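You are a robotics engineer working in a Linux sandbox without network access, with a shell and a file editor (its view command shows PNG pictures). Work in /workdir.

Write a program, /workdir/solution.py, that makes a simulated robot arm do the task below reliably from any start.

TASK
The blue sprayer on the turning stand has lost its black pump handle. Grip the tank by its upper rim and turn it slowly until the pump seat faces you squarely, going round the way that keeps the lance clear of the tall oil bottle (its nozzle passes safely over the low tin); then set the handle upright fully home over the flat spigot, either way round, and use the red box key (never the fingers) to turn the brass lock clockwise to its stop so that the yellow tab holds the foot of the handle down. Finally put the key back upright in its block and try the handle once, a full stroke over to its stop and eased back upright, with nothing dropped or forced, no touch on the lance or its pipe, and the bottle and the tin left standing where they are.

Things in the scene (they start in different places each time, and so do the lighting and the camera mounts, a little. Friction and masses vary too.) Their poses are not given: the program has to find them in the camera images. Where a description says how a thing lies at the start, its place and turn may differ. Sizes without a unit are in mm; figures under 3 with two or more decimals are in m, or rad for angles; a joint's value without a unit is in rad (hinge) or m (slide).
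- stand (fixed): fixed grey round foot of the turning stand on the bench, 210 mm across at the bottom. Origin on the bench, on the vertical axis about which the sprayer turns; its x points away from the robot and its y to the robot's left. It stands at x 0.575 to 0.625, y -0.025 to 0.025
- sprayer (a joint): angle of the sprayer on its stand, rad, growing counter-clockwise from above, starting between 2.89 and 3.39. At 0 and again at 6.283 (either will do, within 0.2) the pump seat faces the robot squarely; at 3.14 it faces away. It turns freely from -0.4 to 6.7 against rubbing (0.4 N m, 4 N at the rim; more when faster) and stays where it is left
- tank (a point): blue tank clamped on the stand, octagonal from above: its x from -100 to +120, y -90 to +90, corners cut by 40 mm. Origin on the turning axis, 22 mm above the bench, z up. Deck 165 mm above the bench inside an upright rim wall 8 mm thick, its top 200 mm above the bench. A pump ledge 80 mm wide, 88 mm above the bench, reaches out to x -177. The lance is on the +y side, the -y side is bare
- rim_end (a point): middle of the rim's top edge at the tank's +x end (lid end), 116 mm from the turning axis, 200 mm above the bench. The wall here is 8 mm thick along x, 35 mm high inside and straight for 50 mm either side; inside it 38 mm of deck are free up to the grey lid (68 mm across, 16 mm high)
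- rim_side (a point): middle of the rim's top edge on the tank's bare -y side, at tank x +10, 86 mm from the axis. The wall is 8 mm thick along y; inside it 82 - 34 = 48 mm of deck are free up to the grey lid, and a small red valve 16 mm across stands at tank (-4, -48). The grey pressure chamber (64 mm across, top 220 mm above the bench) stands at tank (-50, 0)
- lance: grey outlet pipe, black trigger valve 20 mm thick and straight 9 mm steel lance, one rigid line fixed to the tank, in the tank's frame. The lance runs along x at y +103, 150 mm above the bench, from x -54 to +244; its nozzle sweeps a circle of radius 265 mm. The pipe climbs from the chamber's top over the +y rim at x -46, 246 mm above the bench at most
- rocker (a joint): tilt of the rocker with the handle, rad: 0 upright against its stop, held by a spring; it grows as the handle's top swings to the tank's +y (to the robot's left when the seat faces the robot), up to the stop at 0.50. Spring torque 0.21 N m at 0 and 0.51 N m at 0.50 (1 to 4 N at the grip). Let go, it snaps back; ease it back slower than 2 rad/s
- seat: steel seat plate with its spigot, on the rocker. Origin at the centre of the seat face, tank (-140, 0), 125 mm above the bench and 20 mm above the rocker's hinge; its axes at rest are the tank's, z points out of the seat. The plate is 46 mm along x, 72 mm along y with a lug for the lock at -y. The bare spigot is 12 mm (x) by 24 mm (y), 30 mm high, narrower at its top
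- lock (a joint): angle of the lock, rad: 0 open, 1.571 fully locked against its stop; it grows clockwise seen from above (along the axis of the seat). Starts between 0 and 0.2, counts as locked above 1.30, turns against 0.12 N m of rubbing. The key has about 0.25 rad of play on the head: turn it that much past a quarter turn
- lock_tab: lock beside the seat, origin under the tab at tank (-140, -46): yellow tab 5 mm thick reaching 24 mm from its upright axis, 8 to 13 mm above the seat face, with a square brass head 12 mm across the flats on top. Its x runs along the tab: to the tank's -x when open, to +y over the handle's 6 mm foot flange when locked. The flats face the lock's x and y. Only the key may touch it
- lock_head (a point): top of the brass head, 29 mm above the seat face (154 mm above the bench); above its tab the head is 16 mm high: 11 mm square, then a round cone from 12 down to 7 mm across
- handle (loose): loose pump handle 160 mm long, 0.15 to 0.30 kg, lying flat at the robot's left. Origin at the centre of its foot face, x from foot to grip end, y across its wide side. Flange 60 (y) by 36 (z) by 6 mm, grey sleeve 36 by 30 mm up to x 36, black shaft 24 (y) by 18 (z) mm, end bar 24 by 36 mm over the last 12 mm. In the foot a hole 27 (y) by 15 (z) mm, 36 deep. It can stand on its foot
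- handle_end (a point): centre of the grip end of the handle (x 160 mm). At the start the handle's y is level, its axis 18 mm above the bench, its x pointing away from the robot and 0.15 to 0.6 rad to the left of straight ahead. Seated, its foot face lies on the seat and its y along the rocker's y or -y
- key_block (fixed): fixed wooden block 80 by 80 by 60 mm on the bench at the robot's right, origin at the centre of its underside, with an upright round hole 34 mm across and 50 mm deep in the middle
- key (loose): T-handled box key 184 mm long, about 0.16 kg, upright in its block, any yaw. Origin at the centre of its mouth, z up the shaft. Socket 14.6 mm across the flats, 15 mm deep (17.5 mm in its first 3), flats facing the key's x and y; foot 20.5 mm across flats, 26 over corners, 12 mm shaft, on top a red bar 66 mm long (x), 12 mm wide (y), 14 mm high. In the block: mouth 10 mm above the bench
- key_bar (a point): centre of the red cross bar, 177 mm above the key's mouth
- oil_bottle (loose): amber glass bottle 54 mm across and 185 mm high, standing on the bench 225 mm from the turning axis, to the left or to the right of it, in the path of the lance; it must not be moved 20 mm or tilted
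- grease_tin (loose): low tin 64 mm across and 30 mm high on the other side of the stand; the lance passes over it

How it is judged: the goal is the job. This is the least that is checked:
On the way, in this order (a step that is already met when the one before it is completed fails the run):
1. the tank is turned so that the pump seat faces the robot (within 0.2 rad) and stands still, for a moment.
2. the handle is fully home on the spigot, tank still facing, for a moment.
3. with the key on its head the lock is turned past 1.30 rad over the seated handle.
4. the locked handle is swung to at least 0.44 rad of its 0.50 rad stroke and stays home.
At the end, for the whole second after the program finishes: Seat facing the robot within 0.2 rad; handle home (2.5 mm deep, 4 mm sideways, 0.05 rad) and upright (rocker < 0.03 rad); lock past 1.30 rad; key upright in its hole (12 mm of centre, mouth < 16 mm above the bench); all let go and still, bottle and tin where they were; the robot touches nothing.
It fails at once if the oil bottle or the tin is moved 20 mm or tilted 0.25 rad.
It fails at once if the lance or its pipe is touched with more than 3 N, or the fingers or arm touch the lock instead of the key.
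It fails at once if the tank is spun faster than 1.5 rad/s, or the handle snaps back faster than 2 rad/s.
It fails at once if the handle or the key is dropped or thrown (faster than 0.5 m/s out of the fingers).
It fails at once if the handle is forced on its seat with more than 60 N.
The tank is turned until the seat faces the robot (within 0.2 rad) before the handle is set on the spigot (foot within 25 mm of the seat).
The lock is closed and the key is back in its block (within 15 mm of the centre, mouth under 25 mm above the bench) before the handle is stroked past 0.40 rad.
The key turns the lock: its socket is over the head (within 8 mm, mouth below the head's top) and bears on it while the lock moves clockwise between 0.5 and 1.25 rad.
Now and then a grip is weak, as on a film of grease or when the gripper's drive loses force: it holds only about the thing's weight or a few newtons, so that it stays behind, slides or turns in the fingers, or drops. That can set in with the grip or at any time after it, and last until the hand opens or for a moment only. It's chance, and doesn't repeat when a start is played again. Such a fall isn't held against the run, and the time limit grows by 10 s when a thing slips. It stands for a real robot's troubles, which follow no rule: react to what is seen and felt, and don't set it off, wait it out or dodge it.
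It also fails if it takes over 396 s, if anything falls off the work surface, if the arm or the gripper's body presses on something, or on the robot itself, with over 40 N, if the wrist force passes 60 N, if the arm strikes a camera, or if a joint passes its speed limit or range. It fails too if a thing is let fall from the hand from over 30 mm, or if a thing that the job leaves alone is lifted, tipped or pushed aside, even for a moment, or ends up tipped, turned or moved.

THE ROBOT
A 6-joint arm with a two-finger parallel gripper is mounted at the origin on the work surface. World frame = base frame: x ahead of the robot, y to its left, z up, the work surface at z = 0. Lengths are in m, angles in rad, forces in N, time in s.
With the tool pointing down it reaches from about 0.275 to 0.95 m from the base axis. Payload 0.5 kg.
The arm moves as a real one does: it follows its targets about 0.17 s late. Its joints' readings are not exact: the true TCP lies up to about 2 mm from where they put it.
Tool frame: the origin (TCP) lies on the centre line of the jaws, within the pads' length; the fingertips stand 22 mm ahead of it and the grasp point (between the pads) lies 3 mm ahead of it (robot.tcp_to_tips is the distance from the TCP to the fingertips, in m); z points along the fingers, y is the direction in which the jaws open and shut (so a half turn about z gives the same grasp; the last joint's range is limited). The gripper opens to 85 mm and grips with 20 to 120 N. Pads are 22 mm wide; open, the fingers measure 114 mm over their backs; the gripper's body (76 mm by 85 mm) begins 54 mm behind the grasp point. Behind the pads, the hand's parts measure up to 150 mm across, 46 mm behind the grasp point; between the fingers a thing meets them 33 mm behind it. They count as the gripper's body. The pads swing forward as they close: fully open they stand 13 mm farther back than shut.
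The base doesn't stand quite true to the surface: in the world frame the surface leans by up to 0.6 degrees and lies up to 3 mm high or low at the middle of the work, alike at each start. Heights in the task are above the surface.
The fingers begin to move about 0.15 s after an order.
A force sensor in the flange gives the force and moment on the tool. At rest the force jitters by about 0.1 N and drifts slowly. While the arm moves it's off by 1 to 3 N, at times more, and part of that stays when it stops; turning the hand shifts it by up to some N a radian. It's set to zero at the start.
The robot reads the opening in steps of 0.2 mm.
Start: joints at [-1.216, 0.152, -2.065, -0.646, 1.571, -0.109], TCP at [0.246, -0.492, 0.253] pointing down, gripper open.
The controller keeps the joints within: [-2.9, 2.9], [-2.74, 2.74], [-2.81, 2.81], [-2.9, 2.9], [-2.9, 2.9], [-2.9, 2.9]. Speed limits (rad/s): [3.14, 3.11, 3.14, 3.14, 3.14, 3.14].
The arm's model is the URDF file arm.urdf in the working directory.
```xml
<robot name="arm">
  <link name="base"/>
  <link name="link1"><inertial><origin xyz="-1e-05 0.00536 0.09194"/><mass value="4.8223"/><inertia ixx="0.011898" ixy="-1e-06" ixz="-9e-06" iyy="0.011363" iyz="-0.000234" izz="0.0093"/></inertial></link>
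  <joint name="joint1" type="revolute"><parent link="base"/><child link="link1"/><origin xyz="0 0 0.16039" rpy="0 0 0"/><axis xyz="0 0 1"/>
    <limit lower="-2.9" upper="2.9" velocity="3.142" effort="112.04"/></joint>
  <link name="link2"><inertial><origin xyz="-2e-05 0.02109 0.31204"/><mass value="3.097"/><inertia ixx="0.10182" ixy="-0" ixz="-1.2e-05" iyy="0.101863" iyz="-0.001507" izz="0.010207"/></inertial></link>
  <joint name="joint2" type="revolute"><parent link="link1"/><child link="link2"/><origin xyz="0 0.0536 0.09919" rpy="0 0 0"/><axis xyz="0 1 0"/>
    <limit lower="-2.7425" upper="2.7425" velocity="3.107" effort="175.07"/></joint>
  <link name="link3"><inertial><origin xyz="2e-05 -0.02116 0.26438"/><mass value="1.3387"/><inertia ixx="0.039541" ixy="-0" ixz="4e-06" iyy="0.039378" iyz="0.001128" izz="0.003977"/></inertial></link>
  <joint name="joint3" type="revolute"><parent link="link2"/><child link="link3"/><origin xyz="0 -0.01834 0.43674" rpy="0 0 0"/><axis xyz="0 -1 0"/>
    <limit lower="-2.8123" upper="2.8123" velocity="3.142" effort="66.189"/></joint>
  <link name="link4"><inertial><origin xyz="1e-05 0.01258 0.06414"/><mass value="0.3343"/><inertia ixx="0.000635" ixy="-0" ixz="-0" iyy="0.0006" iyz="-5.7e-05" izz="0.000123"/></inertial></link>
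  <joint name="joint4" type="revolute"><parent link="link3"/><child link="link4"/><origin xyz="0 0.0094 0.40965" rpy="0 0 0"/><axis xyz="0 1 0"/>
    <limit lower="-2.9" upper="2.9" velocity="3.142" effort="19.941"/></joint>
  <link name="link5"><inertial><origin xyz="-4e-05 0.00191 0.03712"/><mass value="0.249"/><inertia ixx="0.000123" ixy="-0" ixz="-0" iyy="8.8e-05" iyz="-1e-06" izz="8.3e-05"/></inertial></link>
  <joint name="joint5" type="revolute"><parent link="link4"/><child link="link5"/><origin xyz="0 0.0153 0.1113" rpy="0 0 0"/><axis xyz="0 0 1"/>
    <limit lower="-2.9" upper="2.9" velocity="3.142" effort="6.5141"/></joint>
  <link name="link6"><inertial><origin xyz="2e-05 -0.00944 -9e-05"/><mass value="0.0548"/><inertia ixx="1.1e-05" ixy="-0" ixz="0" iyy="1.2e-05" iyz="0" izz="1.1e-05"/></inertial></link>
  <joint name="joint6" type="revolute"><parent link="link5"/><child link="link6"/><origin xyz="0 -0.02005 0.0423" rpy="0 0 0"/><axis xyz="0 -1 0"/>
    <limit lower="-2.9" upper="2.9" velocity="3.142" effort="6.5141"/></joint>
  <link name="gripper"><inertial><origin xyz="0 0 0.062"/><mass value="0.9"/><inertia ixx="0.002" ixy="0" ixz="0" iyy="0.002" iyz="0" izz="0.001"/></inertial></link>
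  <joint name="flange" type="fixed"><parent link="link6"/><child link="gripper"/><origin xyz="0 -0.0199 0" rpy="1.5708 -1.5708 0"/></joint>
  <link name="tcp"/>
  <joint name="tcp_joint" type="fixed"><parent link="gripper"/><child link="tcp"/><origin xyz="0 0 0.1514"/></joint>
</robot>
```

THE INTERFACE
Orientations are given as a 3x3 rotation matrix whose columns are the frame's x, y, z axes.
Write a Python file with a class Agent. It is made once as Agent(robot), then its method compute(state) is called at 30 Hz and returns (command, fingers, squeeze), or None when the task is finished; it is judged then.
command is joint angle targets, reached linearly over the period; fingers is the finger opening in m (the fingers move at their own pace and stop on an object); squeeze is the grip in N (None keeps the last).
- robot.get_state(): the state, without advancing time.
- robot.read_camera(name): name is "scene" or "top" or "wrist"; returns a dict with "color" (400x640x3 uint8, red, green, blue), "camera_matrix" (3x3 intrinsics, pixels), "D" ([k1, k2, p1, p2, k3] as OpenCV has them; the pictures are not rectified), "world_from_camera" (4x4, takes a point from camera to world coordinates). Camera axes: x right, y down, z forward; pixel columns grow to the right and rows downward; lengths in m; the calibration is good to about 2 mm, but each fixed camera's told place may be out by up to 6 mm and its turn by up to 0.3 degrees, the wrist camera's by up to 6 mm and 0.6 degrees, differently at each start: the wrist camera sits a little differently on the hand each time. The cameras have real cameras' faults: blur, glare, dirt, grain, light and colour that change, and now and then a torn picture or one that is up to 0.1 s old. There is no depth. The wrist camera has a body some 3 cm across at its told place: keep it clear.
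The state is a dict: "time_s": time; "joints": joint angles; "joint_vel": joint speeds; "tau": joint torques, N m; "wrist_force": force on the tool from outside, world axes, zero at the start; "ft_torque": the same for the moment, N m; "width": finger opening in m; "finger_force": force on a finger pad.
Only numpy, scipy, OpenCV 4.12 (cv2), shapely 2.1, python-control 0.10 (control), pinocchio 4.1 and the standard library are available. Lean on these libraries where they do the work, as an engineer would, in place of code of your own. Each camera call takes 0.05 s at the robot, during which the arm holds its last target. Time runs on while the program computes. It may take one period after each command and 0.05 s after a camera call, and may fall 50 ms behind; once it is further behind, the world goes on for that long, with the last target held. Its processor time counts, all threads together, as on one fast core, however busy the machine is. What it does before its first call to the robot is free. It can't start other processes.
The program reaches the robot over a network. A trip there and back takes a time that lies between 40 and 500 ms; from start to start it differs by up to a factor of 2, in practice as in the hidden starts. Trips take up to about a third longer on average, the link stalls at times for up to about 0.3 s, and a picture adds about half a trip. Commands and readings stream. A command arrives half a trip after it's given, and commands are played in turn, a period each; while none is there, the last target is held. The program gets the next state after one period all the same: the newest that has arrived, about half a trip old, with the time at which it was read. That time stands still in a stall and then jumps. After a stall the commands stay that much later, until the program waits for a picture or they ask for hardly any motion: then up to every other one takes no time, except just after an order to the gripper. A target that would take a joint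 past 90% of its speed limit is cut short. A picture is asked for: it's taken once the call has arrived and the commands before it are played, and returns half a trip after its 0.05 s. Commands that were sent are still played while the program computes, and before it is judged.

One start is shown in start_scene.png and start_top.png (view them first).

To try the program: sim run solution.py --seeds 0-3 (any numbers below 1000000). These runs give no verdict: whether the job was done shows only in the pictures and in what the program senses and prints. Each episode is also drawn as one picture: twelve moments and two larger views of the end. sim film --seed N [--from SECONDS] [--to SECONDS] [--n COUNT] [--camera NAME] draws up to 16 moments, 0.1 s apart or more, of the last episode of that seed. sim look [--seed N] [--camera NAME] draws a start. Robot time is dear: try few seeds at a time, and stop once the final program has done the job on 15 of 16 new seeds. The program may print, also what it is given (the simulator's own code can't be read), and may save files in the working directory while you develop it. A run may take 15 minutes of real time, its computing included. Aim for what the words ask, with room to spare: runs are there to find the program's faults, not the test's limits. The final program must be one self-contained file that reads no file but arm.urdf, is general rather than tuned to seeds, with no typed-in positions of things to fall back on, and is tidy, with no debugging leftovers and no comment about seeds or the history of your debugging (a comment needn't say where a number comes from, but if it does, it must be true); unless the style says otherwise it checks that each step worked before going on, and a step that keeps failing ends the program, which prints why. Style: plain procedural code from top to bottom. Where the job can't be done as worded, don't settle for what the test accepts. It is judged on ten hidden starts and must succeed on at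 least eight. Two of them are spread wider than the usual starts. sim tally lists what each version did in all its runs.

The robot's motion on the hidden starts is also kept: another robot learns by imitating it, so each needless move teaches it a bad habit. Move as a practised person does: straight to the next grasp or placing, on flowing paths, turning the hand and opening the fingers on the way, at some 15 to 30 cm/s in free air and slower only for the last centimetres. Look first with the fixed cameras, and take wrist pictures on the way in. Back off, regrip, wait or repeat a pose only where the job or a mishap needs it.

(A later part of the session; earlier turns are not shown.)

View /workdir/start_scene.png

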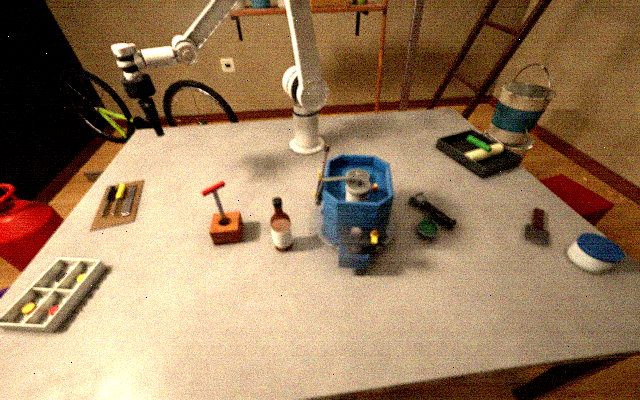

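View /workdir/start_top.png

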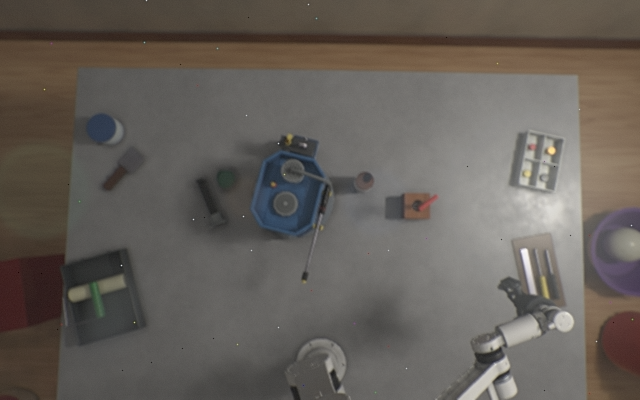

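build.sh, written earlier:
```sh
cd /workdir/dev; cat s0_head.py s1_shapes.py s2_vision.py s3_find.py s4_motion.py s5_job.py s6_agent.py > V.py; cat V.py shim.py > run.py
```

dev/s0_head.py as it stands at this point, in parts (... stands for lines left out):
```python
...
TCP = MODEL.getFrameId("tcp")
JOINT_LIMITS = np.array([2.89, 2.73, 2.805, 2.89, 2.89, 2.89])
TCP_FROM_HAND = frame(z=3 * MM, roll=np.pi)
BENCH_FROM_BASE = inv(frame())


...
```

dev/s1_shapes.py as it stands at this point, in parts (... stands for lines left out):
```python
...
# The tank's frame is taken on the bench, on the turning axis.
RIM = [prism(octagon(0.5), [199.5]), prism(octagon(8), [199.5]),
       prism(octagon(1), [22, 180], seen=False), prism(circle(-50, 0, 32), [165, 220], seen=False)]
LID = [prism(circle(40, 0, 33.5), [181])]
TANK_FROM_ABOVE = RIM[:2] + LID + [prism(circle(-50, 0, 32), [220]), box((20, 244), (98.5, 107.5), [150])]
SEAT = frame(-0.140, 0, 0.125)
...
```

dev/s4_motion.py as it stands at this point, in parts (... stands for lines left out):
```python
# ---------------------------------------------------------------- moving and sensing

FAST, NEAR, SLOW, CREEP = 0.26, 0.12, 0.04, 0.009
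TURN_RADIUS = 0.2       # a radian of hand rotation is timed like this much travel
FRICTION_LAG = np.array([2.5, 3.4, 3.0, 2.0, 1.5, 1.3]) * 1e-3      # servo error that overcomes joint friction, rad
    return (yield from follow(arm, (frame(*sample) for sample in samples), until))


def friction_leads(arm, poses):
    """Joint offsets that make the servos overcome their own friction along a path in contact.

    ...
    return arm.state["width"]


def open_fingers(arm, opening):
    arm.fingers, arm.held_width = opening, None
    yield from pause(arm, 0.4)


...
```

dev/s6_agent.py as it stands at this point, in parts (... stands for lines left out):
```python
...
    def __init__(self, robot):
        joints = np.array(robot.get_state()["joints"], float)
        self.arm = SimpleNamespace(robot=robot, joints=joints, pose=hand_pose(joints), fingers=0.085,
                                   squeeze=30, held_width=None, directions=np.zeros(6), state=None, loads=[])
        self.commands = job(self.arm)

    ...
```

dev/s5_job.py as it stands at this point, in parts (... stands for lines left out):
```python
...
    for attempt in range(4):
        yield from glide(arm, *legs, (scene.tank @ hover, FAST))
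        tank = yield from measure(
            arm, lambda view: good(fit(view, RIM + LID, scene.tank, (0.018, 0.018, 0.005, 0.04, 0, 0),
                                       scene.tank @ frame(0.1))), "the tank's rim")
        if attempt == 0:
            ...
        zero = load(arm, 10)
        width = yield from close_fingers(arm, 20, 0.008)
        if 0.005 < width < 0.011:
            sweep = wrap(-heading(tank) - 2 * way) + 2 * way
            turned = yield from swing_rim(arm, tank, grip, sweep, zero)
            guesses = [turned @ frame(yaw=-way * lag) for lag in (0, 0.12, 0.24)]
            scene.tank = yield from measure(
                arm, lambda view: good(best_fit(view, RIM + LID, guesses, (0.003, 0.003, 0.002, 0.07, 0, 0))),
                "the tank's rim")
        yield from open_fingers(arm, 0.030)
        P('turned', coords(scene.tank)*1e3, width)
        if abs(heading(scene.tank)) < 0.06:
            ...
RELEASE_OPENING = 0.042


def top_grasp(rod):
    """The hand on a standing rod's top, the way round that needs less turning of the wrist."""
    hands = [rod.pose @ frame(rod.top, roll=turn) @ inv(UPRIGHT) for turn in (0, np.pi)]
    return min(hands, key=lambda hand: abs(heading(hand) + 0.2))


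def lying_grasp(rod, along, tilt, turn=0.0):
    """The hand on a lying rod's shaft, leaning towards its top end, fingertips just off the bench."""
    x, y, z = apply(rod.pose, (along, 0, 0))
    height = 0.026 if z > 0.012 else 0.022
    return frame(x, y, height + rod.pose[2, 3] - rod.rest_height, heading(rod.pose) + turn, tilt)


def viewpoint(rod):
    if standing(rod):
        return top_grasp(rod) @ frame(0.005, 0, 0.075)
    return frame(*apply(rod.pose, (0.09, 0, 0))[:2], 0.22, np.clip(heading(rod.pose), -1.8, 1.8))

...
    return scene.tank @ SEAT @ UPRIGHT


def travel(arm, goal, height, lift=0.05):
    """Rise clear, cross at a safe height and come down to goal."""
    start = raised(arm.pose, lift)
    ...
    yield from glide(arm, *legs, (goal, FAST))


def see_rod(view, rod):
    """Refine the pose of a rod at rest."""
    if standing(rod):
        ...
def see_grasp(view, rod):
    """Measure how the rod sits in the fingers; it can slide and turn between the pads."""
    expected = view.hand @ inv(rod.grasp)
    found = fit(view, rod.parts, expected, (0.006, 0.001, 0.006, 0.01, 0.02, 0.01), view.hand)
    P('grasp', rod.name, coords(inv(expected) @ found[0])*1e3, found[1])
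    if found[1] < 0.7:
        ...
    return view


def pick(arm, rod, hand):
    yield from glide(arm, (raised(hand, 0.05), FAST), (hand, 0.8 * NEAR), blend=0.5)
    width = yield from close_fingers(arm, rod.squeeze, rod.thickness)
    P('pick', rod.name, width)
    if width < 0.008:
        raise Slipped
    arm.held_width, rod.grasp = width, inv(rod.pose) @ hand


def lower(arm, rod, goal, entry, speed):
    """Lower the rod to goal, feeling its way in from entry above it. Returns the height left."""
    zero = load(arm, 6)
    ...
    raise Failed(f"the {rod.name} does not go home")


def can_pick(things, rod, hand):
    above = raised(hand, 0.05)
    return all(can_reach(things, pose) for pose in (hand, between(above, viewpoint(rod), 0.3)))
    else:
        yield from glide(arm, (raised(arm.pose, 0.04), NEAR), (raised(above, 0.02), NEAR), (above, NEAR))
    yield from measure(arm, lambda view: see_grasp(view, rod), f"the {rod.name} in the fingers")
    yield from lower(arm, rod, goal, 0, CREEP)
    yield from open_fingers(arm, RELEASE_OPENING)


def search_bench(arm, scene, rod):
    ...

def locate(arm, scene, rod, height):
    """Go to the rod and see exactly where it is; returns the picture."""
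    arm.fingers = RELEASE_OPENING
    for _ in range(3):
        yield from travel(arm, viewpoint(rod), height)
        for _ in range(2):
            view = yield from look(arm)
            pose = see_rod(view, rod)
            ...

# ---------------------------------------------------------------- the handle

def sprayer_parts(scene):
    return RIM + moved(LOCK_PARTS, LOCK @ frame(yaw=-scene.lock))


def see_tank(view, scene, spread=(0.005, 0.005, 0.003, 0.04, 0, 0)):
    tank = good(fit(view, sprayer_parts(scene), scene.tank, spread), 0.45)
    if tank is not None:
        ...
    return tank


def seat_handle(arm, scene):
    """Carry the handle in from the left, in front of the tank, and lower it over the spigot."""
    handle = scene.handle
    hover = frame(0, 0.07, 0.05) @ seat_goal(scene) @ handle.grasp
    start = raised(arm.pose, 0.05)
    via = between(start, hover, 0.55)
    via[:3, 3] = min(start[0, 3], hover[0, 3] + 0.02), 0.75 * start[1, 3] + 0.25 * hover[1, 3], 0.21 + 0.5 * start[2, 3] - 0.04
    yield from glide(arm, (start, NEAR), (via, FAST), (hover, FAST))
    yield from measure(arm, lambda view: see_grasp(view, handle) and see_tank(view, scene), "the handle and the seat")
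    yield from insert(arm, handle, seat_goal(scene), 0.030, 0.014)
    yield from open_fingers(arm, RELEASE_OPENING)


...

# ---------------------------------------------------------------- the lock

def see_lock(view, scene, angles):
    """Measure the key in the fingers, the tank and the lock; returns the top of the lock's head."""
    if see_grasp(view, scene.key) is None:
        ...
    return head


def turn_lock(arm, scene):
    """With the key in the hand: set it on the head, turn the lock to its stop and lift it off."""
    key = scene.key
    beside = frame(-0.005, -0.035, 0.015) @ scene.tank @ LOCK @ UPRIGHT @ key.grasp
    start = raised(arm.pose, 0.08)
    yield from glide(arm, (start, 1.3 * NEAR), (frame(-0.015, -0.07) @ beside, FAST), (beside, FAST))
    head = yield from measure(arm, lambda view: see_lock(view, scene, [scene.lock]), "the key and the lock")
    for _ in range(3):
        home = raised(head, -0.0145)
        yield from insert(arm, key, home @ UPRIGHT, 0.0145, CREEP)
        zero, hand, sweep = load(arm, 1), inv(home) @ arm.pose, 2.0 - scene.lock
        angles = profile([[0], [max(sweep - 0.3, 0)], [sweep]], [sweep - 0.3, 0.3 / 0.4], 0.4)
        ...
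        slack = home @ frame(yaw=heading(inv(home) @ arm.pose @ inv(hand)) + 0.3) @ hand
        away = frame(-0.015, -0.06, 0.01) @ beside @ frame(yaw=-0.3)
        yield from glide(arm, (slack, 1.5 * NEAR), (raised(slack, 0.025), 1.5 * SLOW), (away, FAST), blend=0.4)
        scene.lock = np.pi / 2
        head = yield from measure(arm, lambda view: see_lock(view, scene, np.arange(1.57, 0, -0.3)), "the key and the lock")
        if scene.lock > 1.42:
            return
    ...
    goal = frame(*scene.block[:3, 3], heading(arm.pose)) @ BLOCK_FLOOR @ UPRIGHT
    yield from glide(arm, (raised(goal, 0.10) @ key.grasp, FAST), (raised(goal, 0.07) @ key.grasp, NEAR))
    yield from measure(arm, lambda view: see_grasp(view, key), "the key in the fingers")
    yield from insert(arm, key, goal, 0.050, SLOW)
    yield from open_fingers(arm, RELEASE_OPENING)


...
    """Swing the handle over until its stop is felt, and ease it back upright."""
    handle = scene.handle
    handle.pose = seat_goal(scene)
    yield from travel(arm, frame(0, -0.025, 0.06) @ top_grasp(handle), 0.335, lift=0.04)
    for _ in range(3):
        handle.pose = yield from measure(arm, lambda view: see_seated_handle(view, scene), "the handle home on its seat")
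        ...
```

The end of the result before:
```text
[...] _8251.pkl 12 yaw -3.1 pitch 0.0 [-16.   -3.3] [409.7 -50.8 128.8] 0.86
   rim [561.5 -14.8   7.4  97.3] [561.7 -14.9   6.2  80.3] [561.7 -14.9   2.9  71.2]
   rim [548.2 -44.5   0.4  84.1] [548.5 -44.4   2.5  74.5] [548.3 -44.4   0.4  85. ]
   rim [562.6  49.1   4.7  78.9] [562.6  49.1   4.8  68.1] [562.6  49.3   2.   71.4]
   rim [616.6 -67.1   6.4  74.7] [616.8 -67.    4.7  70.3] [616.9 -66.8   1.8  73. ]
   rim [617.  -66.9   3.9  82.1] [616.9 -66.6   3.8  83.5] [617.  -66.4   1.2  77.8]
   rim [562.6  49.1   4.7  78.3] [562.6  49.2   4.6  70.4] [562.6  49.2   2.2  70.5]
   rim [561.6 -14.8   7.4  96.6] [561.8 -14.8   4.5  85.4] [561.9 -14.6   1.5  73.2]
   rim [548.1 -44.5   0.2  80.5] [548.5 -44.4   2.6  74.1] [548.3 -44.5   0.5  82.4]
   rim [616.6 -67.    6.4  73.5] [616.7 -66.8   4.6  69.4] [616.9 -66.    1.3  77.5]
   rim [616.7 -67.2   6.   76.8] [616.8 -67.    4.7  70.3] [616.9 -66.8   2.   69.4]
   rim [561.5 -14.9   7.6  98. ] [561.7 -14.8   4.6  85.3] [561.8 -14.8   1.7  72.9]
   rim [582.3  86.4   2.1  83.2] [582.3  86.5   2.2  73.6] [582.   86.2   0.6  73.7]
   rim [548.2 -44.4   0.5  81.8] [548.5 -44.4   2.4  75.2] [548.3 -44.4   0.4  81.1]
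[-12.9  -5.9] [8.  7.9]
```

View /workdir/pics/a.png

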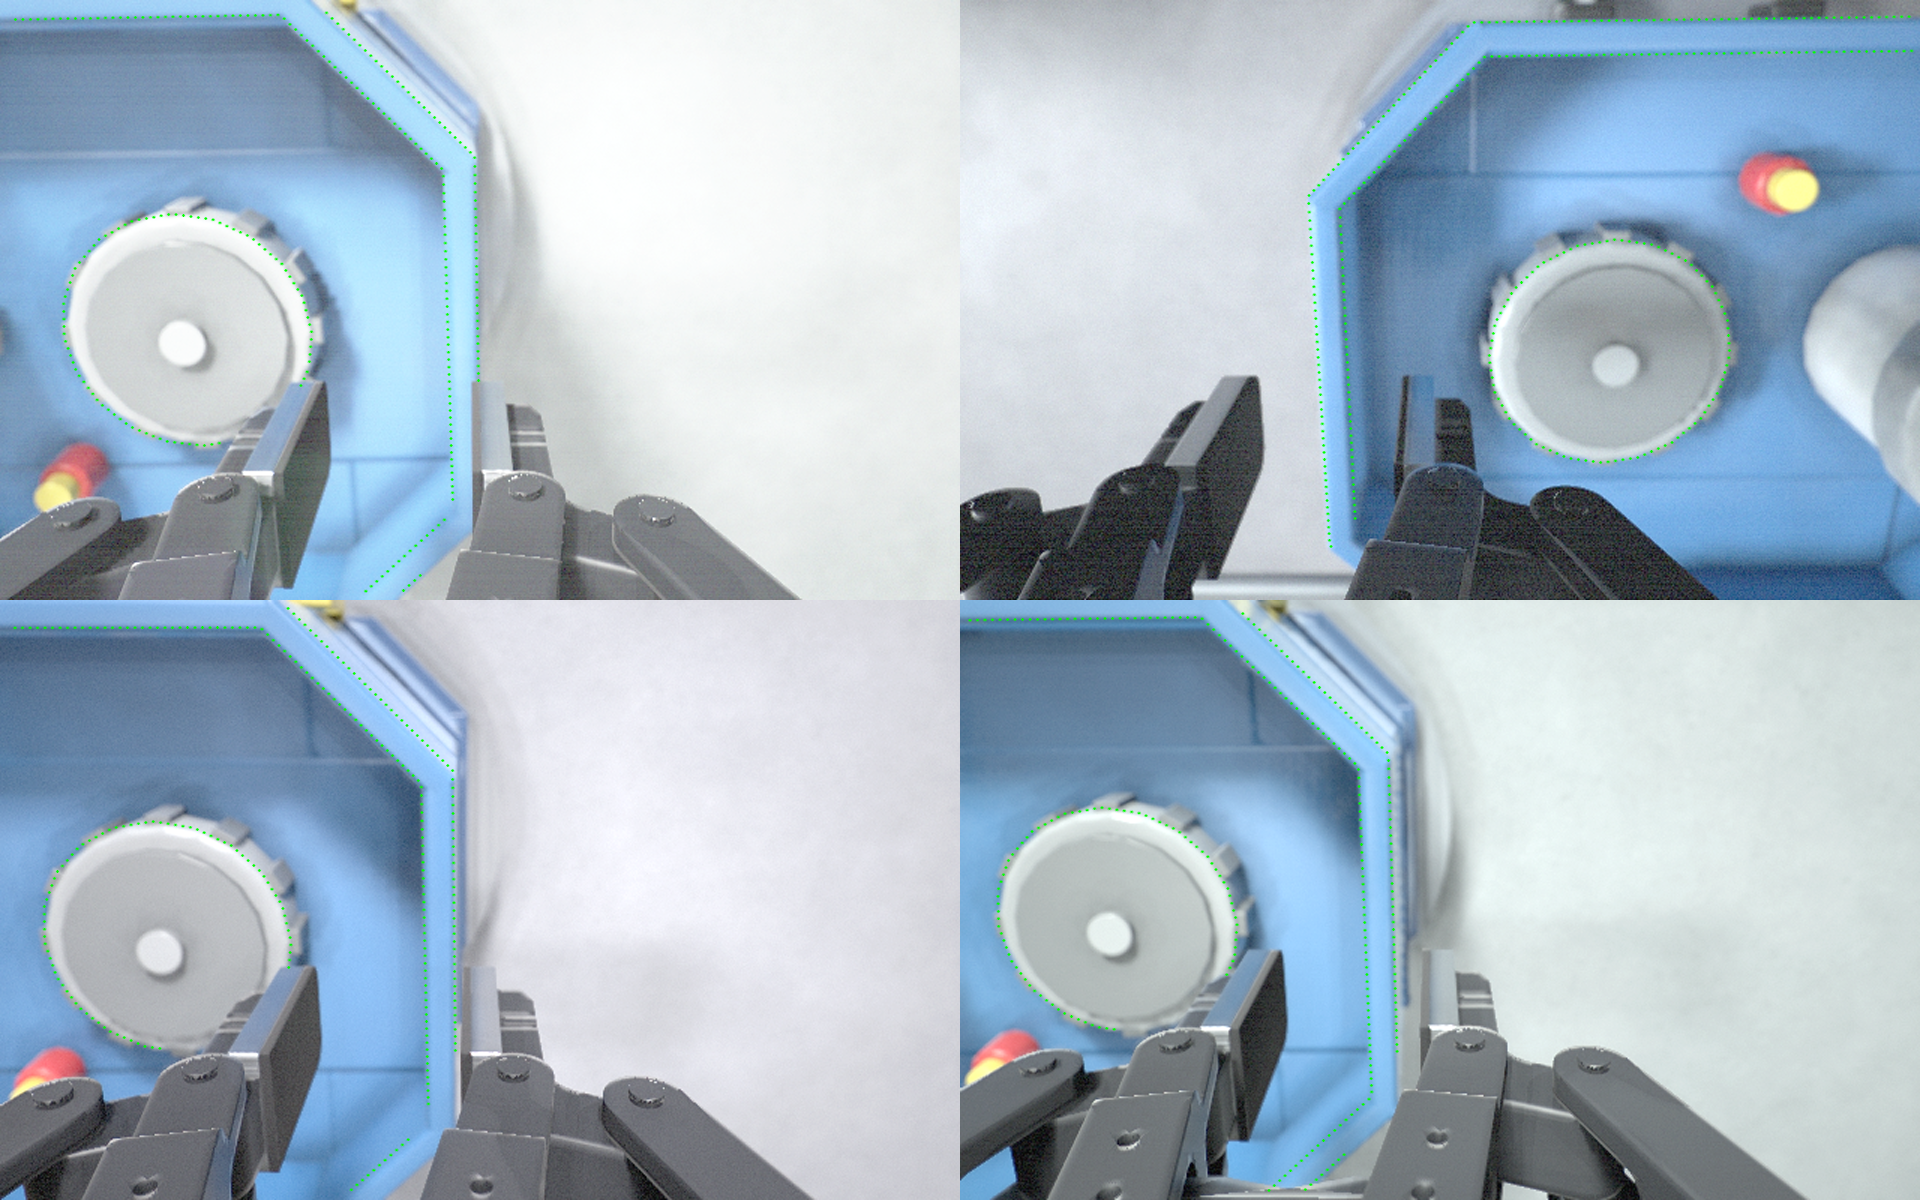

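```bash
cd /workdir/dev; python - <<'E'
def sub(fn,*pairs):
    s=open(fn).read()
    for a,b in pairs:
        assert a in s,(fn,a)
        s=s.replace(a,b)
    open(fn,'w').write(s)
sub('s0_head.py',("BENCH_FROM_BASE = inv(frame())","BENCH_FROM_BASE = inv(frame(z=-0.0035, pitch=-0.009, roll=-0.002))     # the base's lean, the same at every start"))
sub('s1_shapes.py',("circle(40, 0, 33.5), [181]","circle(40, 0, 34), [184]"))
sub('s4_motion.py',('''def open_fingers(arm, opening):
    arm.fingers, arm.held_width = opening, None
''','''def open_fingers(arm, opening, top):
    """Let go of a thing whose top the fingers must rise above before they move aside."""
    arm.fingers, arm.held_width, arm.clear_height = opening, None, top + 0.042
'''),('''def friction_leads''','''def travel(arm, goal, height):
    """Rise clear of what was let go, cross at a safe height and come down to goal."""
    start = raised(arm.pose, max(arm.clear_height - arm.pose[2, 3], 0))
    legs = [(start, 1.4 * NEAR)]
    for share in (0.15, 0.7):
        via = between(start, goal, share)
        via[2, 3] = max(via[2, 3], height)
        legs.append((via, FAST))
    yield from glide(arm, *legs, (goal, FAST))
    arm.clear_height = 0.0


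def friction_leads'''),("0.04, 0.009","0.04, 0.008"))
sub('s6_agent.py',("held_width=None,","held_width=None, clear_height=0.0,"))
s=open('s5_job.py').read()
def rep(a,b,new):
    global s
    i=s.index(a); j=s.index(b,i); s=s[:i]+new+s[j:]
rep("def travel(","def see_rod","")
rep("def top_grasp","def lying_grasp",'''def top_grasp(rod):
    return rod.pose @ frame(rod.top) @ inv(UPRIGHT)


def face_forward(rod):
    """Of a standing rod's two equal poses, take the one that needs less turning of the wrist."""
    if standing(rod) and abs(wrap(heading(top_grasp(rod)) + 0.2)) > np.pi / 2:
        rod.pose = rod.pose @ frame(roll=np.pi)


def let_go(arm, rod):
    top = apply(arm.pose @ inv(rod.grasp), (rod.top + 0.012, 0, 0))[2]
    yield from open_fingers(arm, RELEASE_OPENING, top)


''')
rep("def lower(","def can_pick",'''def lower(arm, rod, goal, catches):
    """Lower the rod to goal, feeling its way through the heights (from, to) at which it may catch.
    Returns how far above goal it ends up."""
    zero = load(arm, 6)
    left = (arm.pose @ inv(rod.grasp))[2, 3] - goal[2, 3]
    stages = [(catches[0] + 0.012, NEAR), (catches[0] + 0.002, SLOW), (catches[1] - 0.003, CREEP), (0.003, 3 * CREEP)]
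    legs = [(raised(goal, height) @ rod.grasp, speed) for height, speed in stages if 0 < height < left]
    stopped = yield from glide(arm, *legs, (raised(goal, -0.0025) @ rod.grasp, CREEP), blend=0.3,
                               until=lambda: (load(arm, 2) - zero)[2] > 10)
    if stopped:
        yield from glide(arm, (raised(arm.pose, max(sensed_pose(arm)[2, 3] - arm.pose[2, 3] - 0.001, 0)), NEAR), blend=0.1)
        yield from pause(arm, 0.3)
    yield from measure(arm, lambda view: see_grasp(view, rod), f"the {rod.name} in the fingers")
    st = arm.robot.get_state()
    P('lower', rod.name, stopped, (rod.pose[:3, 3] - goal[:3, 3])*1e3, np.r_[st['wrist_force'], st['ft_torque']] - zero)
    return rod.pose[2, 3] - goal[2, 3]


def insert(arm, rod, goal, catches):
    """Lower the rod home; if it catches, lift it and try a little to one side."""
    for x, y in ((0, 0), (1, 0), (-1, 0), (0, 1), (0, -1), (1, 1), (1, -1), (-1, 1), (-1, -1), (2, 0), (-2, 0)):
        aim = frame(2.2 * MM * x, 2.2 * MM * y) @ goal
        left = yield from lower(arm, rod, aim, catches)
        if 0.004 < left < catches[1] + 0.002:
            left = yield from lower(arm, rod, aim, (left, left - 0.003))
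        if left <= 0.004:
            return
        yield from glide(arm, (raised(arm.pose, catches[0] + 0.014 - left), SLOW), blend=0.3)
        yield from pause(arm, 0.5)
    raise Failed(f"the {rod.name} does not go home")


''')
rep("def see_tank","def seat_handle",'''def see_tank(view, scene):
    """Refine the tank's pose: by its rim first, then by the seat itself."""
    seat = SEAT_PLATE + moved(LOCK_PARTS, LOCK @ frame(yaw=-scene.lock))
    tank = good(fit(view, RIM + seat, scene.tank, (0.005, 0.005, 0.003, 0.06, 0, 0)), 0.45)
    if tank is not None:
        t0 = tank
        tank = good(fit(view, RIM[2:] + seat, tank, (0.003, 0.003, 0, 0, 0, 0), spacing=3), 0.4)
    if tank is not None:
        P('tank', coords(tank)*1e3, (tank-t0)[:2,3]*1e3)
        if abs(heading(tank)) > 0.18:
            raise Failed("the tank has turned away")
        scene.tank = tank
    return tank


''')
rep("def sprayer_parts","def see_tank","")
rep("def see_lock","def turn_lock",'''def tab_angle(view, tank):
    """The lock's angle, from the direction in which the picture is yellowest."""
    angles = np.arange(-0.4, 2.0, 0.05)
    tab = list(product((-0.013, -0.017, -0.021), (-0.003, 0, 0.003), [-0.016]))
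    pixels = project(view, np.array([apply(tank @ LOCK @ frame(yaw=-angle), tab) for angle in angles]))
    colours = np.log(cv2.remap(view.colour, pixels.astype(np.float32), None, cv2.INTER_LINEAR) + 8)
    yellowness = (colours[..., :2].min(axis=2) - colours[..., 2]).mean(axis=1)
    return angles[yellowness > 0.7 * yellowness.max() + 0.3 * yellowness.min()].mean()


def see_lock(view, scene):
    """Measure the key in the fingers, the tank and the lock; returns the top of the lock's head."""
    if see_grasp(view, scene.key) is None:
        return None
    view.cover.append((HANDLE, seat_goal(scene)))
    scene.lock = tab_angle(view, scene.tank)
    if see_tank(view, scene) is None:
        return None
    guess = scene.tank @ LOCK @ frame(yaw=-tab_angle(view, scene.tank))
    head = good(fit(view, LOCK_PARTS, guess, (0.001, 0.001, 0, 0.1, 0, 0), spacing=2), 0.45)
    if head is not None:
        P('lock', scene.lock, -heading(inv(scene.tank) @ head), coords(inv(scene.tank @ LOCK) @ head)[:2]*1e3)
        scene.lock = -heading(inv(scene.tank) @ head)
    return head


''')
for a,b in [("see_lock(view, scene, [scene.lock])","see_lock(view, scene)"),("see_lock(view, scene, np.arange(1.57, 0, -0.3))","see_lock(view, scene)"),("        scene.lock = np.pi / 2\n",""),
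 ("insert(arm, key, home @ UPRIGHT, 0.0145, CREEP)","insert(arm, key, home @ UPRIGHT, (0.0145, 0.007))"),("home = raised(head, -0.0145)","home = raised(head, -0.015)"),("(0.0145, 0.007)","(0.015, 0.007)"),
 ("insert(arm, key, goal, 0.050, SLOW)\n    yield from open_fingers(arm, RELEASE_OPENING)","insert(arm, key, goal, (0.050, 0.048))\n    yield from let_go(arm, key)"),
 ("insert(arm, handle, seat_goal(scene), 0.030, 0.014)\n    yield from open_fingers(arm, RELEASE_OPENING)","insert(arm, handle, seat_goal(scene), (0.030, 0.021))\n    yield from let_go(arm, handle)"),
 ("lower(arm, rod, goal, 0, CREEP)\n    yield from open_fingers(arm, RELEASE_OPENING)","lower(arm, rod, goal, (0.002, 0))\n    yield from let_go(arm, rod)"),
 ("            yield from open_fingers(arm, RELEASE_OPENING)\n    raise Failed(\"the handle keeps","            yield from let_go(arm, handle)\n    raise Failed(\"the handle keeps"),
 ("            yield from open_fingers(arm, RELEASE_OPENING)\n    raise Failed(\"the key keeps","            yield from let_go(arm, key)\n    raise Failed(\"the key keeps"),
 ("open_fingers(arm, RELEASE_OPENING)\n        yield from glide(arm, (raised(hand, 0.06)","open_fingers(arm, RELEASE_OPENING, 0.285)\n        yield from glide(arm, (raised(hand, 0.06)"),
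 ("open_fingers(arm, 0.030)","open_fingers(arm, 0.030, 0.200)"),(", 0.335, lift=0.04)",", 0.335)"),
 ("sweep = wrap(-heading(tank) - 2 * way) + 2 * way","sweep = wrap(-heading(tank) - 2 * way) + 2.015 * way"),
 ("(0.018, 0.018, 0.005, 0.04, 0, 0)","(0.018, 0.018, 0.003, 0.04, 0, 0)"),
 ("(0.006, 0.001, 0.006, 0.01, 0.02, 0.01)","(0.006, 0.001, 0.006, 0.01, 0.03, 0.01)"),
 ("    arm.fingers = RELEASE_OPENING\n    for _ in range(3):\n","    arm.fingers = RELEASE_OPENING\n    for _ in range(3):\n        face_forward(rod)\n"),
 ("    arm.held_width, rod.grasp = width, inv(rod.pose) @ hand\n","    arm.held_width = width\n"),("def pick(arm, rod, hand):\n","def pick(arm, rod, hand):\n    rod.grasp = inv(rod.pose) @ hand\n"),
 ("frame(0, 0.07, 0.05) @ seat_goal","frame(0, 0.07, 0.048) @ seat_goal"),
 ]:
    assert a in s,a
    s=s.replace(a,b)
open('s5_job.py','w').write(s)
E
sh build.sh; cd ..; sim run dev/run.py --seeds 1,2,4,5,6,7,8,9
```

```text
seed 1: ran (76.23 s, 2.03 s of it while the program computed)
  peaks (forces smoothed over 0.04 s; joint_speed as a share of its limit): {'wrist_N': 30.91, 'joint_speed': 0.47}
  printed:
    LOG /workdir/data/r_1799217685_23389.pkl
    give [-0.218  0.    -0.3  ]
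    turned [550.7 -46.2  -1.7  14.5  -0.    0. ] 0.008
    located handle [485.3 245.7  18.9 118.9  -0.    0. ]
    plan [ 0.11  -0.     0.008  0.     0.87   0.   ] None
    pick handle 0.024
    grasp handle [-4.5  0.3  0.5  6.7  6.8  2.9] 0.815
    tank [551.2 -43.6   2.1  21.   -0.    0. ] [0.292 0.204]
    grasp handle [-0.2  0.4  1.1 -1.6  7.8  2.7] 0.925
    lower handle False [-1.083  0.31  -2.631] [-1.486  0.696  0.277  0.041  0.055  0.037]
    located key [ 428.5 -506.     8.8 1380.7   -0.2   -0.9]
    block [ 429.2 -504.8   -0.1    3.5   -0.     0. ]
    pick key 0.012
    grasp key [ 1.4 -0.1 -1.3  1.2 -7.6 -0.5] 0.894
    tank [551.7 -44.6   2.6  16.3  -0.    0. ] [ 1.257 -0.033]
    lock 0.075 0.036 [-0.321  0.391]
    grasp key [-0.2  0.8  3.3 -3.9 17.9 -1.1] 0.891
    lower key False [-1.98   0.415 -1.401] [-1.7  0.2  6.8  0.1  0.3 -0. ]
    grasp key [ 0.3 -0.2 -1.4  0.7 -7.1 -0.9] 0.827
    tank [551.9 -45.2   1.6   6.2  -0.    0. ] [0.656 0.09 ]
    lock 1.525 1.576 [-0.124  0.052]
    grasp key [-0.281 -0.176  0.486  1.416  2.066 -0.489] 0.864
    grasp key [-0.3  1.6  4.  -8.1 21.9 -1.3] 0.768
    lower key False [-2.157  0.259 -0.065] [-2.3  1.1  9.9  0.7  0.5 -0. ]
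    tank [552.1 -44.1   2.4  15.5  -0.    0. ] [1.651 0.024]
    seated [-1.9  0.5 -2.4 13.6 -3.7  8.5]
    stroke True 0.58 -0.552 0.024
    tank [551.  -43.7   2.3   6.8  -0.    0. ] [0.547 0.138]
    seated [ 0.9  1.2 -2.9  5.3 -6.1 10. ]
    Done: handle fitted, locked and tried.
seed 2: ran (76.23 s, 1.62 s of it while the program computed)
  peaks (forces smoothed over 0.04 s; joint_speed as a share of its limit): {'wrist_N': 34.12, 'joint_speed': 0.46}
  printed:
    LOG /workdir/data/r_1799217685_23394.pkl
    give [-0.35   0.    -0.061]
    turned [588.   17.7  -1.    7.7  -0.    0. ] 0.009
    located handle [374.4 347.7  19.  566.7  -0.    0. ]
    plan [0.11  0.    0.008 0.    0.87  0.   ] None
    pick handle 0.024
    grasp handle [-3.676  0.106  1.082  3.386  2.161 -2.487] 0.895
    tank [588.3  20.8   1.1  13.5  -0.    0. ] [0.09  0.144]
    grasp handle [-0.9  0.4  0.7 -1.   6.9  1.7] 0.939
    lower handle False [ 0.281  0.394 -1.827] [-1.6 -0.7  9.1  0.2 -0.4  0.1]
    located key [ 540.6 -419.1    8.7 -548.8    1.7    5.5]
    block [ 542.  -419.9    0.5    2.4   -0.     0. ]
    pick key 0.012
    grasp key [ 2.2  0.  -1.1  0.1 -7.2 -1.4] 0.932
    tank [589.   20.9   1.2   8.2  -0.    0. ] [1.11  0.125]
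    lock 0.15 0.071 [-0.328 -0.099]
    grasp key [ 0.3 -0.   2.  -0.1 11.4 -1.4] 0.93
    lower key False [ 1.378 -0.487  1.063] [-1.5  0.5 10.6  0.1  0.7 -0. ]
    grasp key [  0.3  -0.6  -1.9   3.1 -10.   -0.8] 0.915
    tank [589.2  20.6   0.1   2.7  -0.    0. ] [0.348 0.402]
    lock 1.575 1.604 [-0.218 -0.219]
    grasp key [-0.528 -0.284 -0.082  1.966 -1.69  -0.188] 0.932
    grasp key [-0.7  1.2  4.2 -5.7 21.9  0.4] 0.814
    lower key False [-1.978  0.229 -0.268] [-2.5  1.8 11.7  0.7  0.6  0. ]
    tank [588.4  21.1   1.   10.   -0.    0. ] [0.649 0.047]
    seated [ 0.5  0.4 -0.8 13.  -6.4  9.1]
    stroke True 0.577 -0.543 0.024
    tank [588.5  21.    1.7 -10.2   0.    0. ] [0.615 0.188]
    seated [ 0.6  1.1 -1.1 11.2 -3.7  8.7]
    Done: handle fitted, locked and tried.
seed 4: ran (96.02 s, 1.68 s of it while the program computed)
  peaks (forces smoothed over 0.04 s; joint_speed as a share of its limit): {'wrist_N': 35.64, 'joint_speed': 0.45}
  printed:
    LOG /workdir/data/r_1799217685_23391.pkl
    give [1.156 0.    0.779]
    turned [618.4 -68.6  -1.3  16.7  -0.    0. ] 0.008
    located handle [365.1 328.2  18.8 768.8  -0.    0. ]
    plan [ 0.11  -0.     0.008  0.     0.87   0.   ] None
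    pick handle 0.024
    grasp handle [-2.644  0.049  1.648  1.909  2.096  3.441] 0.831
    tank [619.9 -67.5  -1.3   9.5  -0.    0. ] [0.003 0.309]
    grasp handle [-0.8  0.8  1.7 -3.8 18.5  0.4] 0.921
    lower handle False [0.491 0.437 0.775] [-15.    2.1  22.3   0.8   0.4   0.3]
    located key [ 499.8 -446.2    8.9  597.2   -1.2    1.2]
    block [ 501.7 -445.6    0.     2.8   -0.     0. ]
    pick key 0.012
    grasp key [ 1.9  0.7 -0.7 -3.6 -5.4 -2.3] 0.9
    tank [618.8 -65.1  -0.2  13.7  -0.    0. ] [0.752 0.194]
    lock 0.275 0.075 [-0.394  0.061]
    grasp key [ 0.1  0.3  2.6 -1.7 15.3 -2.2] 0.922
    lower key False [ 1.285 -0.911  1.738] [-3.8  1.1 14.   0.3  0.9 -0. ]
    grasp key [  0.1  -0.7  -1.9   3.7 -10.4   0.1] 0.889
    tank [618.9 -65.   -0.4  -2.7   0.    0. ] [0.147 0.502]
    lock 1.525 1.595 [-0.088 -0.283]
    grasp key [-0.738 -0.327 -0.106  2.192 -1.574  1.459] 0.889
    grasp key [-0.5  0.7  2.9 -3.3 15.1  0.9] 0.789
    lower key False [-1.161 -0.522 -0.332] [-2.4  2.1 12.8  0.7  0.6  0. ]
    tank [618.9 -65.5   0.7   1.9  -0.    0. ] [0.72  0.105]
    seated [ 0.3 -0.4 -2.1 -9.8 -3.3  8.3]
    stroke False 0.58 -0.579 0.024
    tank [619.  -65.5   0.7 -10.6   0.    0. ] [0.724 0.149]
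    seated [ 0.2  0.8 -2.3 10.5 -3.5  7.6]
    stroke False 0.58 -0.581 0.024
    tank [619.  -65.4   0.7 -27.4   0.    0. ] [0.667 0.169]
    seated [-0.   0.9 -2.7 16.3 -2.8  6.8]
    stroke False 0.58 -0.579 0.024
    Stopped: the handle does not reach its stop.
seed 5: ran (88.45 s, 1.69 s of it while the program computed)
  peaks (forces smoothed over 0.04 s; joint_speed as a share of its limit): {'wrist_N': 27.62, 'joint_speed': 0.51}
  printed:
    LOG /workdir/data/r_1799217685_23392.pkl
    give [-0.078  0.    -0.455]
    turned [532.9  62.9  -0.3  -4.8   0.    0. ] 0.008
    located handle [417.6 367.2  19.6 118.4  -0.    0. ]
    plan [ 0.08   0.     0.008  0.    -0.     0.   ] [0.432 0.372 0.02 ]
    pick handle 0.024
    grasp handle [ 1.2  0.3 -5.8  4.3  2.8  1.8] 0.77
    grasp handle [ 4.5  0.8 -4.  -0.9 -1.8  2.2] 0.743
    lower handle False [ 2.7  4.  -6.3] [-0.609 -0.083 -0.671 -0.004  0.025 -0.019]
    located handle [429.6 370.7  15.  712.1  -2.2   2.1]
    plan [ 0.125  0.     0.008 -0.003  0.962 -0.004] None
    pick handle 0.024
    grasp handle [-2.2  0.2  3.6  1.6 -7.8  0.6] 0.947
    tank [533.5  65.2   1.8  -0.4   0.    0. ] [ 0.236 -0.039]
    grasp handle [-0.1  0.   2.2  0.4 15.6  0.4] 0.961
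    lower handle False [-1.224  0.063 -1.372] [-1.8  0.5  6.2  0.1 -0.4 -0. ]
    located key [ 432.  -342.8    7.1  535.9    0.9    3.3]
    block [ 435.1 -341.2   -0.1    1.6   -0.     0. ]
    pick key 0.012
    grasp key [  2.8   0.3  -2.8  -1.1 -10.6  -0.9] 0.883
    tank [533.8  65.7   2.1   3.   -0.    0. ] [0.411 0.142]
    lock -0. -0.024 [-0.043  0.329]
    grasp key [ 0.5 -0.1  0.9  0.1  6.2 -0.5] 0.88
    lower key False [ 0.874 -0.203 -0.354] [-1.  -0.1  7.7  0.1  0.5 -0. ]
    grasp key [ 0.4  0.2 -1.2 -1.3 -6.4  0. ] 0.891
    tank [534.4  65.3   1.4  -5.8   0.    0. ] [0.161 0.505]
    lock 1.6 1.617 [-0.026 -0.148]
    grasp key [-0.677 -0.195 -0.195  1.564 -2.334  0.48 ] 0.982
    grasp key [-0.7  1.   4.4 -5.1 23.7  0.1] 0.796
    lower key False [-1.47   0.151 -0.333] [-2.5  1.9 13.8  0.8  0.8  0. ]
    tank [533.9  65.1   1.7  -4.2   0.    0. ] [1.262 0.052]
    seated [-0.9  0.2 -1.4 12.1 -6.3  9.2]
    stroke True 0.578 -0.537 0.024
    tank [533.3  65.3   1.4 -23.5   0.    0. ] [0.708 0.203]
    seated [ 1.3  0.9 -1.1 22.1 -5.   9.2]
    Done: handle fitted, locked and tried.
seed 6: ran (83.37 s, 1.74 s of it while the program computed)
  peaks (forces smoothed over 0.04 s; joint_speed as a share of its limit): {'wrist_N': 30.64, 'joint_speed': 0.46}
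  printed:
    LOG /workdir/data/r_1799217793_26519.pkl
    give [0.287 0.    0.039]
    turned [585.2  84.9  -1.2 -19.3   0.    0. ] 0.009
    located handle [400.  388.6  19.2 145.6  -0.    0. ]
    plan [0.11  0.    0.008 0.    0.87  0.   ] None
    pick handle 0.024
    grasp handle [-3.1  0.3  1.3  3.5  8.8  4.4] 0.807
    tank [584.5  87.1   1.9  -8.4   0.    0. ] [-0.204  0.178]
    grasp handle [ 0.907 -0.001  0.542 -1.383  1.996 -1.41 ] 0.823
    lower handle False [-0.525  0.04  -1.533] [0.326 0.573 0.377 0.032 0.075 0.035]
    located key [ 498.8 -272.7    8.9  779.7   -0.5    4. ]
    block [ 500.3 -271.9   -0.1    3.8   -0.     0. ]
    pick key 0.012
    grasp key [ 1.2  0.5  1.3 -2.7  4.5  0.3] 0.831
    tank [585.   87.3   2.8  -8.5   0.    0. ] [0.498 0.211]
    lock 0.2 0.159 [-0.085  0.064]
    grasp key [ 0.1 -0.3 -1.   1.2 -4.6 -0.1] 0.847
    lower key True [ 0.486 -0.508  3.188] [ 1.126  0.441 -1.287 -0.006 -0.062  0.022]
    grasp key [-0.257 -0.049  0.097  0.269  0.02   0.772] 0.864
    tank [585.2  87.8   2.   -8.3   0.    0. ] [0.225 1.183]
    lock 0.2 0.148 [-0.112  0.083]
    grasp key [ 0.2 -0.2  1.1  1.4  6.8 -0.1] 0.839
    lower key False [ 0.331 -0.13  -0.867] [-3.  -1.5  7.  -0.1  0.5 -0. ]
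    grasp key [-0.1  0.3 -1.  -1.6 -6.2  0.6] 0.856
    tank [585.3  87.3   1.8 -12.1   0.    0. ] [0.098 0.676]
    lock 1.575 1.613 [-0.136  0.088]
    grasp key [-0.132 -0.114 -0.285  0.813 -2.118  0.727] 0.873
    grasp key [-0.7  0.9  4.8 -4.3 24.9 -0.6] 0.777
    lower key False [-2.19   0.501 -0.708] [-2.1  3.  12.4  0.6  0.7 -0. ]
    tank [585.1  87.5   2.9  -8.9   0.    0. ] [0.554 0.149]
    seated [-1.3  0.2 -1.1 15.9 -1.2 13.2]
    stroke True 0.578 -0.549 0.024
    tank [584.8  87.6   2.8 -25.9   0.    0. ] [0.322 0.197]
    seated [-0.6  0.9 -2.7 21.8 -2.  11.5]
    Done: handle fitted, locked and tried.
seed 7: ran (73.49 s, 1.72 s of it while the program computed)
  peaks (forces smoothed over 0.04 s; joint_speed as a share of its limit): {'wrist_N': 29.88, 'joint_speed': 0.47}
  printed:
    LOG /workdir/data/r_1799217793_26609.pkl
    give [0.055 0.    0.319]
    turned [575.6  42.3  -1.2  10.7  -0.    0. ] 0.008
    located handle [395.6 358.5  19.1 302.2  -0.    0. ]
    plan [ 0.11  -0.     0.008  0.     0.87   0.   ] None
    pick handle 0.024
    grasp handle [-4.6  0.4  1.5 -0.8 13.3  1.1] 0.755
    tank [575.2  45.1   2.6  -9.4   0.    0. ] [0.132 0.155]
    grasp handle [0.8 0.2 0.6 5.9 2.6 5.6] 0.909
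    lower handle False [-0.543  0.079 -1.64 ] [-0.894  0.788  0.3    0.077  0.038  0.042]
    located key [ 445.9 -384.1    8.7 1100.4    2.5   -1.6]
    block [ 446.  -384.2   -0.5    8.1   -0.     0. ]
    pick key 0.012
    grasp key [ 2.001  0.786  0.433 -3.301  3.74  -0.721] 0.874
    tank [575.2  45.5   2.4  -7.6   0.    0. ] [0.461 0.327]
    lock 0.05 0.017 [-0.243  0.079]
    grasp key [ 0.1 -0.5  0.8  2.6  6.1 -1.1] 0.833
    lower key False [ 0.958 -0.676 -0.569] [-1.4  0.1  7.9  0.   0.7 -0. ]
    grasp key [ 0.1 -0.2 -1.2  1.  -7.4 -0.6] 0.893
    tank [575.1  45.2   1.7 -16.8   0.    0. ] [0.167 0.407]
    lock 1.55 1.595 [ 0.005 -0.318]
    grasp key [-0.577 -0.253 -0.415  1.955 -2.643  0.541] 0.886
    grasp key [-1.3  1.3  4.5 -6.4 22.4  0.5] 0.75
    lower key False [-1.648 -0.163 -0.416] [-3.   3.7 15.9  1.   0.9  0. ]
    tank [575.1  45.5   2.1  -9.5   0.    0. ] [0.397 0.095]
    seated [-1.2 -0.5 -1.8 21.8 -2.3  7.9]
    stroke True 0.579 -0.551 0.024
    tank [575.1  45.6   2.  -26.9   0.    0. ] [0.389 0.183]
    seated [-0.2  0.8 -2.1 25.1 -1.4  7. ]
    Done: handle fitted, locked and tried.
seed 8: ran (77.79 s, 1.88 s of it while the program computed)
  peaks (forces smoothed over 0.04 s; joint_speed as a share of its limit): {'wrist_N': 21.85, 'joint_speed': 0.48}
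  printed:
    LOG /workdir/data/r_1799217810_26977.pkl
    give [0.515 0.    0.124]
    turned [561.   14.1  -1.2  18.9  -0.    0. ] 0.008
    located handle [400.  376.3  18.8 240.3  -0.    0. ]
    plan [0.11  0.    0.008 0.    0.87  0.   ] None
    pick handle 0.024
    grasp handle [ -2.8  -0.2  -1.    7.3 -12.1  -1.2] 0.821
    tank [561.9  16.6   2.2  20.7  -0.    0. ] [0.071 0.11 ]
    grasp handle [-0.7  0.3  2.2 -0.1 11.8  3.4] 0.955
    lower handle False [-1.964  0.363 -2.945] [ 5.4 -0.   1.1  0.1 -1.3  0. ]
    located key [  442.   -368.1     9.5 -1453.3    -1.2     4.6]
    block [ 441.8 -367.6    0.4    1.8   -0.     0. ]
    pick key 0.012
    grasp key [ 1.5  0.4  2.5 -1.6 15.2 -1.6] 0.891
    tank [562.7  16.9   2.1  20.7  -0.    0. ] [0.791 0.461]
    lock 0.2 0.115 [-0.323  0.024]
    grasp key [ 0.4 -0.7 -1.4  3.2 -5.1 -1.2] 0.904
    lower key True [ 0.9 -0.8  4.9] [ 0.317  0.369 -0.63  -0.034  0.152 -0.017]
    grasp key [-0.1  0.1  1.9 -0.2  9.9 -1. ] 0.92
    lower key False [0.923 0.231 0.17 ] [-2.2  0.6  5.7  0.2  0.6 -0. ]
    grasp key [ 0.009  0.084  0.412 -0.192  0.982 -0.736] 0.865
    tank [562.5  16.9   1.2  18.5  -0.    0. ] [0.235 0.896]
    lock 1.575 1.605 [-0.208 -0.194]
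    grasp key [ -0.4  -0.6  -2.2   3.6 -11.9  -0.4] 0.902
    grasp key [-0.7  1.3  3.9 -6.3 20.  -0.6] 0.82
    lower key False [-0.83   0.034 -0.181] [-3.1  1.6 12.9  0.6  0.6  0. ]
    tank [562.5  16.8   2.4  19.7  -0.    0. ] [0.754 0.194]
    seated [-1.7  0.9 -0.5 -0.6 -4.1 10.1]
    stroke True 0.58 -0.55 0.024
    tank [562.3  17.1   2.4   1.6  -0.    0. ] [0.491 0.265]
    seated [ 0.   0.4 -2.1 19.7 -5.3  7.7]
    Done: handle fitted, locked and tried.
seed 9: ran (86.48 s, 1.88 s of it while the program computed)
  peaks (forces smoothed over 0.04 s; joint_speed as a share of its limit): {'wrist_N': 48.39, 'joint_speed': 0.55}
  printed:
    LOG /workdir/data/r_1799217826_27349.pkl
    give [-0.006  0.    -0.476]
    turned [546.5  12.   -1.5  18.5  -0.    0. ] 0.009
    located handle [331.8 318.9  19.4 627.6  -0.    0. ]
    plan [ 0.125 -0.     0.008  0.     0.96   0.   ] None
    pick handle 0.024
    grasp handle [-3.5  0.   2.3  0.6  5.5  3.4] 0.941
    tank [547.4  14.3   2.   18.9  -0.    0. ] [0.244 0.19 ]
    grasp handle [-0.2 -0.1 -1.5 -0.2 -5.3  0.6] 0.966
    lower handle True [ 1.9  0.7 19. ] [ 7.9 -0.1 -0.9 -0.  -2.2 -0. ]
    grasp handle [-0.01  -0.033 -0.334  0.062 -1.317  0.589] 0.955
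    lower handle False [ 2.892  0.014 -0.109] [-1.9 -0.7  4.1  0.2  0.2  0.1]
    located key [ 441.3 -291.4    9.1 1150.7   -0.2   -1. ]
    block [ 442.3 -289.2   -0.2    2.7   -0.     0. ]
    pick key 0.012
    grasp key [ 1.857  0.783  0.769 -3.959  0.595  0.219] 0.903
    tank [548.1  14.5   2.   16.9  -0.    0. ] [1.265 0.232]
    lock 0.15 0.1 [-0.188 -0.14 ]
    grasp key [ 0.56  -0.106 -0.59   0.028 -1.639 -0.602] 0.846
    lower key True [ 0.2 -0.2  5.2] [-0.355  0.01  -0.645 -0.056  0.007 -0.   ]
    grasp key [ 0.2  0.   1.8 -0.2 10.3 -0.3] 0.862
    lower key False [ 0.847 -0.295  0.411] [-2.2  0.6  9.7  0.   0.7 -0. ]
    grasp key [ 0.633 -0.569  0.547  2.747  3.858  0.387] 0.88
    tank [548.2  13.9   0.3  11.   -0.    0. ] [0.513 0.289]
    lock 1.55 1.623 [-0.215 -0.179]
    grasp key [ -0.2  -0.9  -2.9   5.  -16.5   0. ] 0.88
    grasp key [ -0.8   2.2   6.4 -11.4  16.   -1.9] 0.847
    lower key False [-1.25   0.418  1.122] [-3.2  2.7 20.6  0.9  0.8  0. ]
    tank [546.9  15.9  -1.   25.1  -0.    0. ] [0.33  0.023]
    seated [ -0.2   0.3   1.4  -8.4 -10.6   8.5]
    stroke False 0.58 -0.579 0.025
    tank [546.6  15.6  -2.4 -12.5   0.    0. ] [ 0.245 -0.062]
    seated [  1.   -0.6   1.4  18.8 -12.4   7. ]
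    stroke True 0.568 -0.543 0.024
    tank [547.2  14.7  -0.8 -35.4   0.    0. ] [0.899 0.041]
    seated [ 1.3  0.8  0.8 21.6 -9.9  7.3]
    Done: handle fitted, locked and tried.
seed 1 drawn, picture: /workdir/pics/film_39_1.png
seed 2 drawn, picture: /workdir/pics/film_39_2.png
seed 4 drawn, picture: /workdir/pics/film_39_4.png
seed 5 drawn, picture: /workdir/pics/film_39_5.png
seed 6 drawn, picture: /workdir/pics/film_39_6.png
seed 7 drawn, picture: /workdir/pics/film_39_7.png
seed 8 drawn, picture: /workdir/pics/film_39_8.png
seed 9 drawn, picture: /workdir/pics/film_39_9.png
8 run
```

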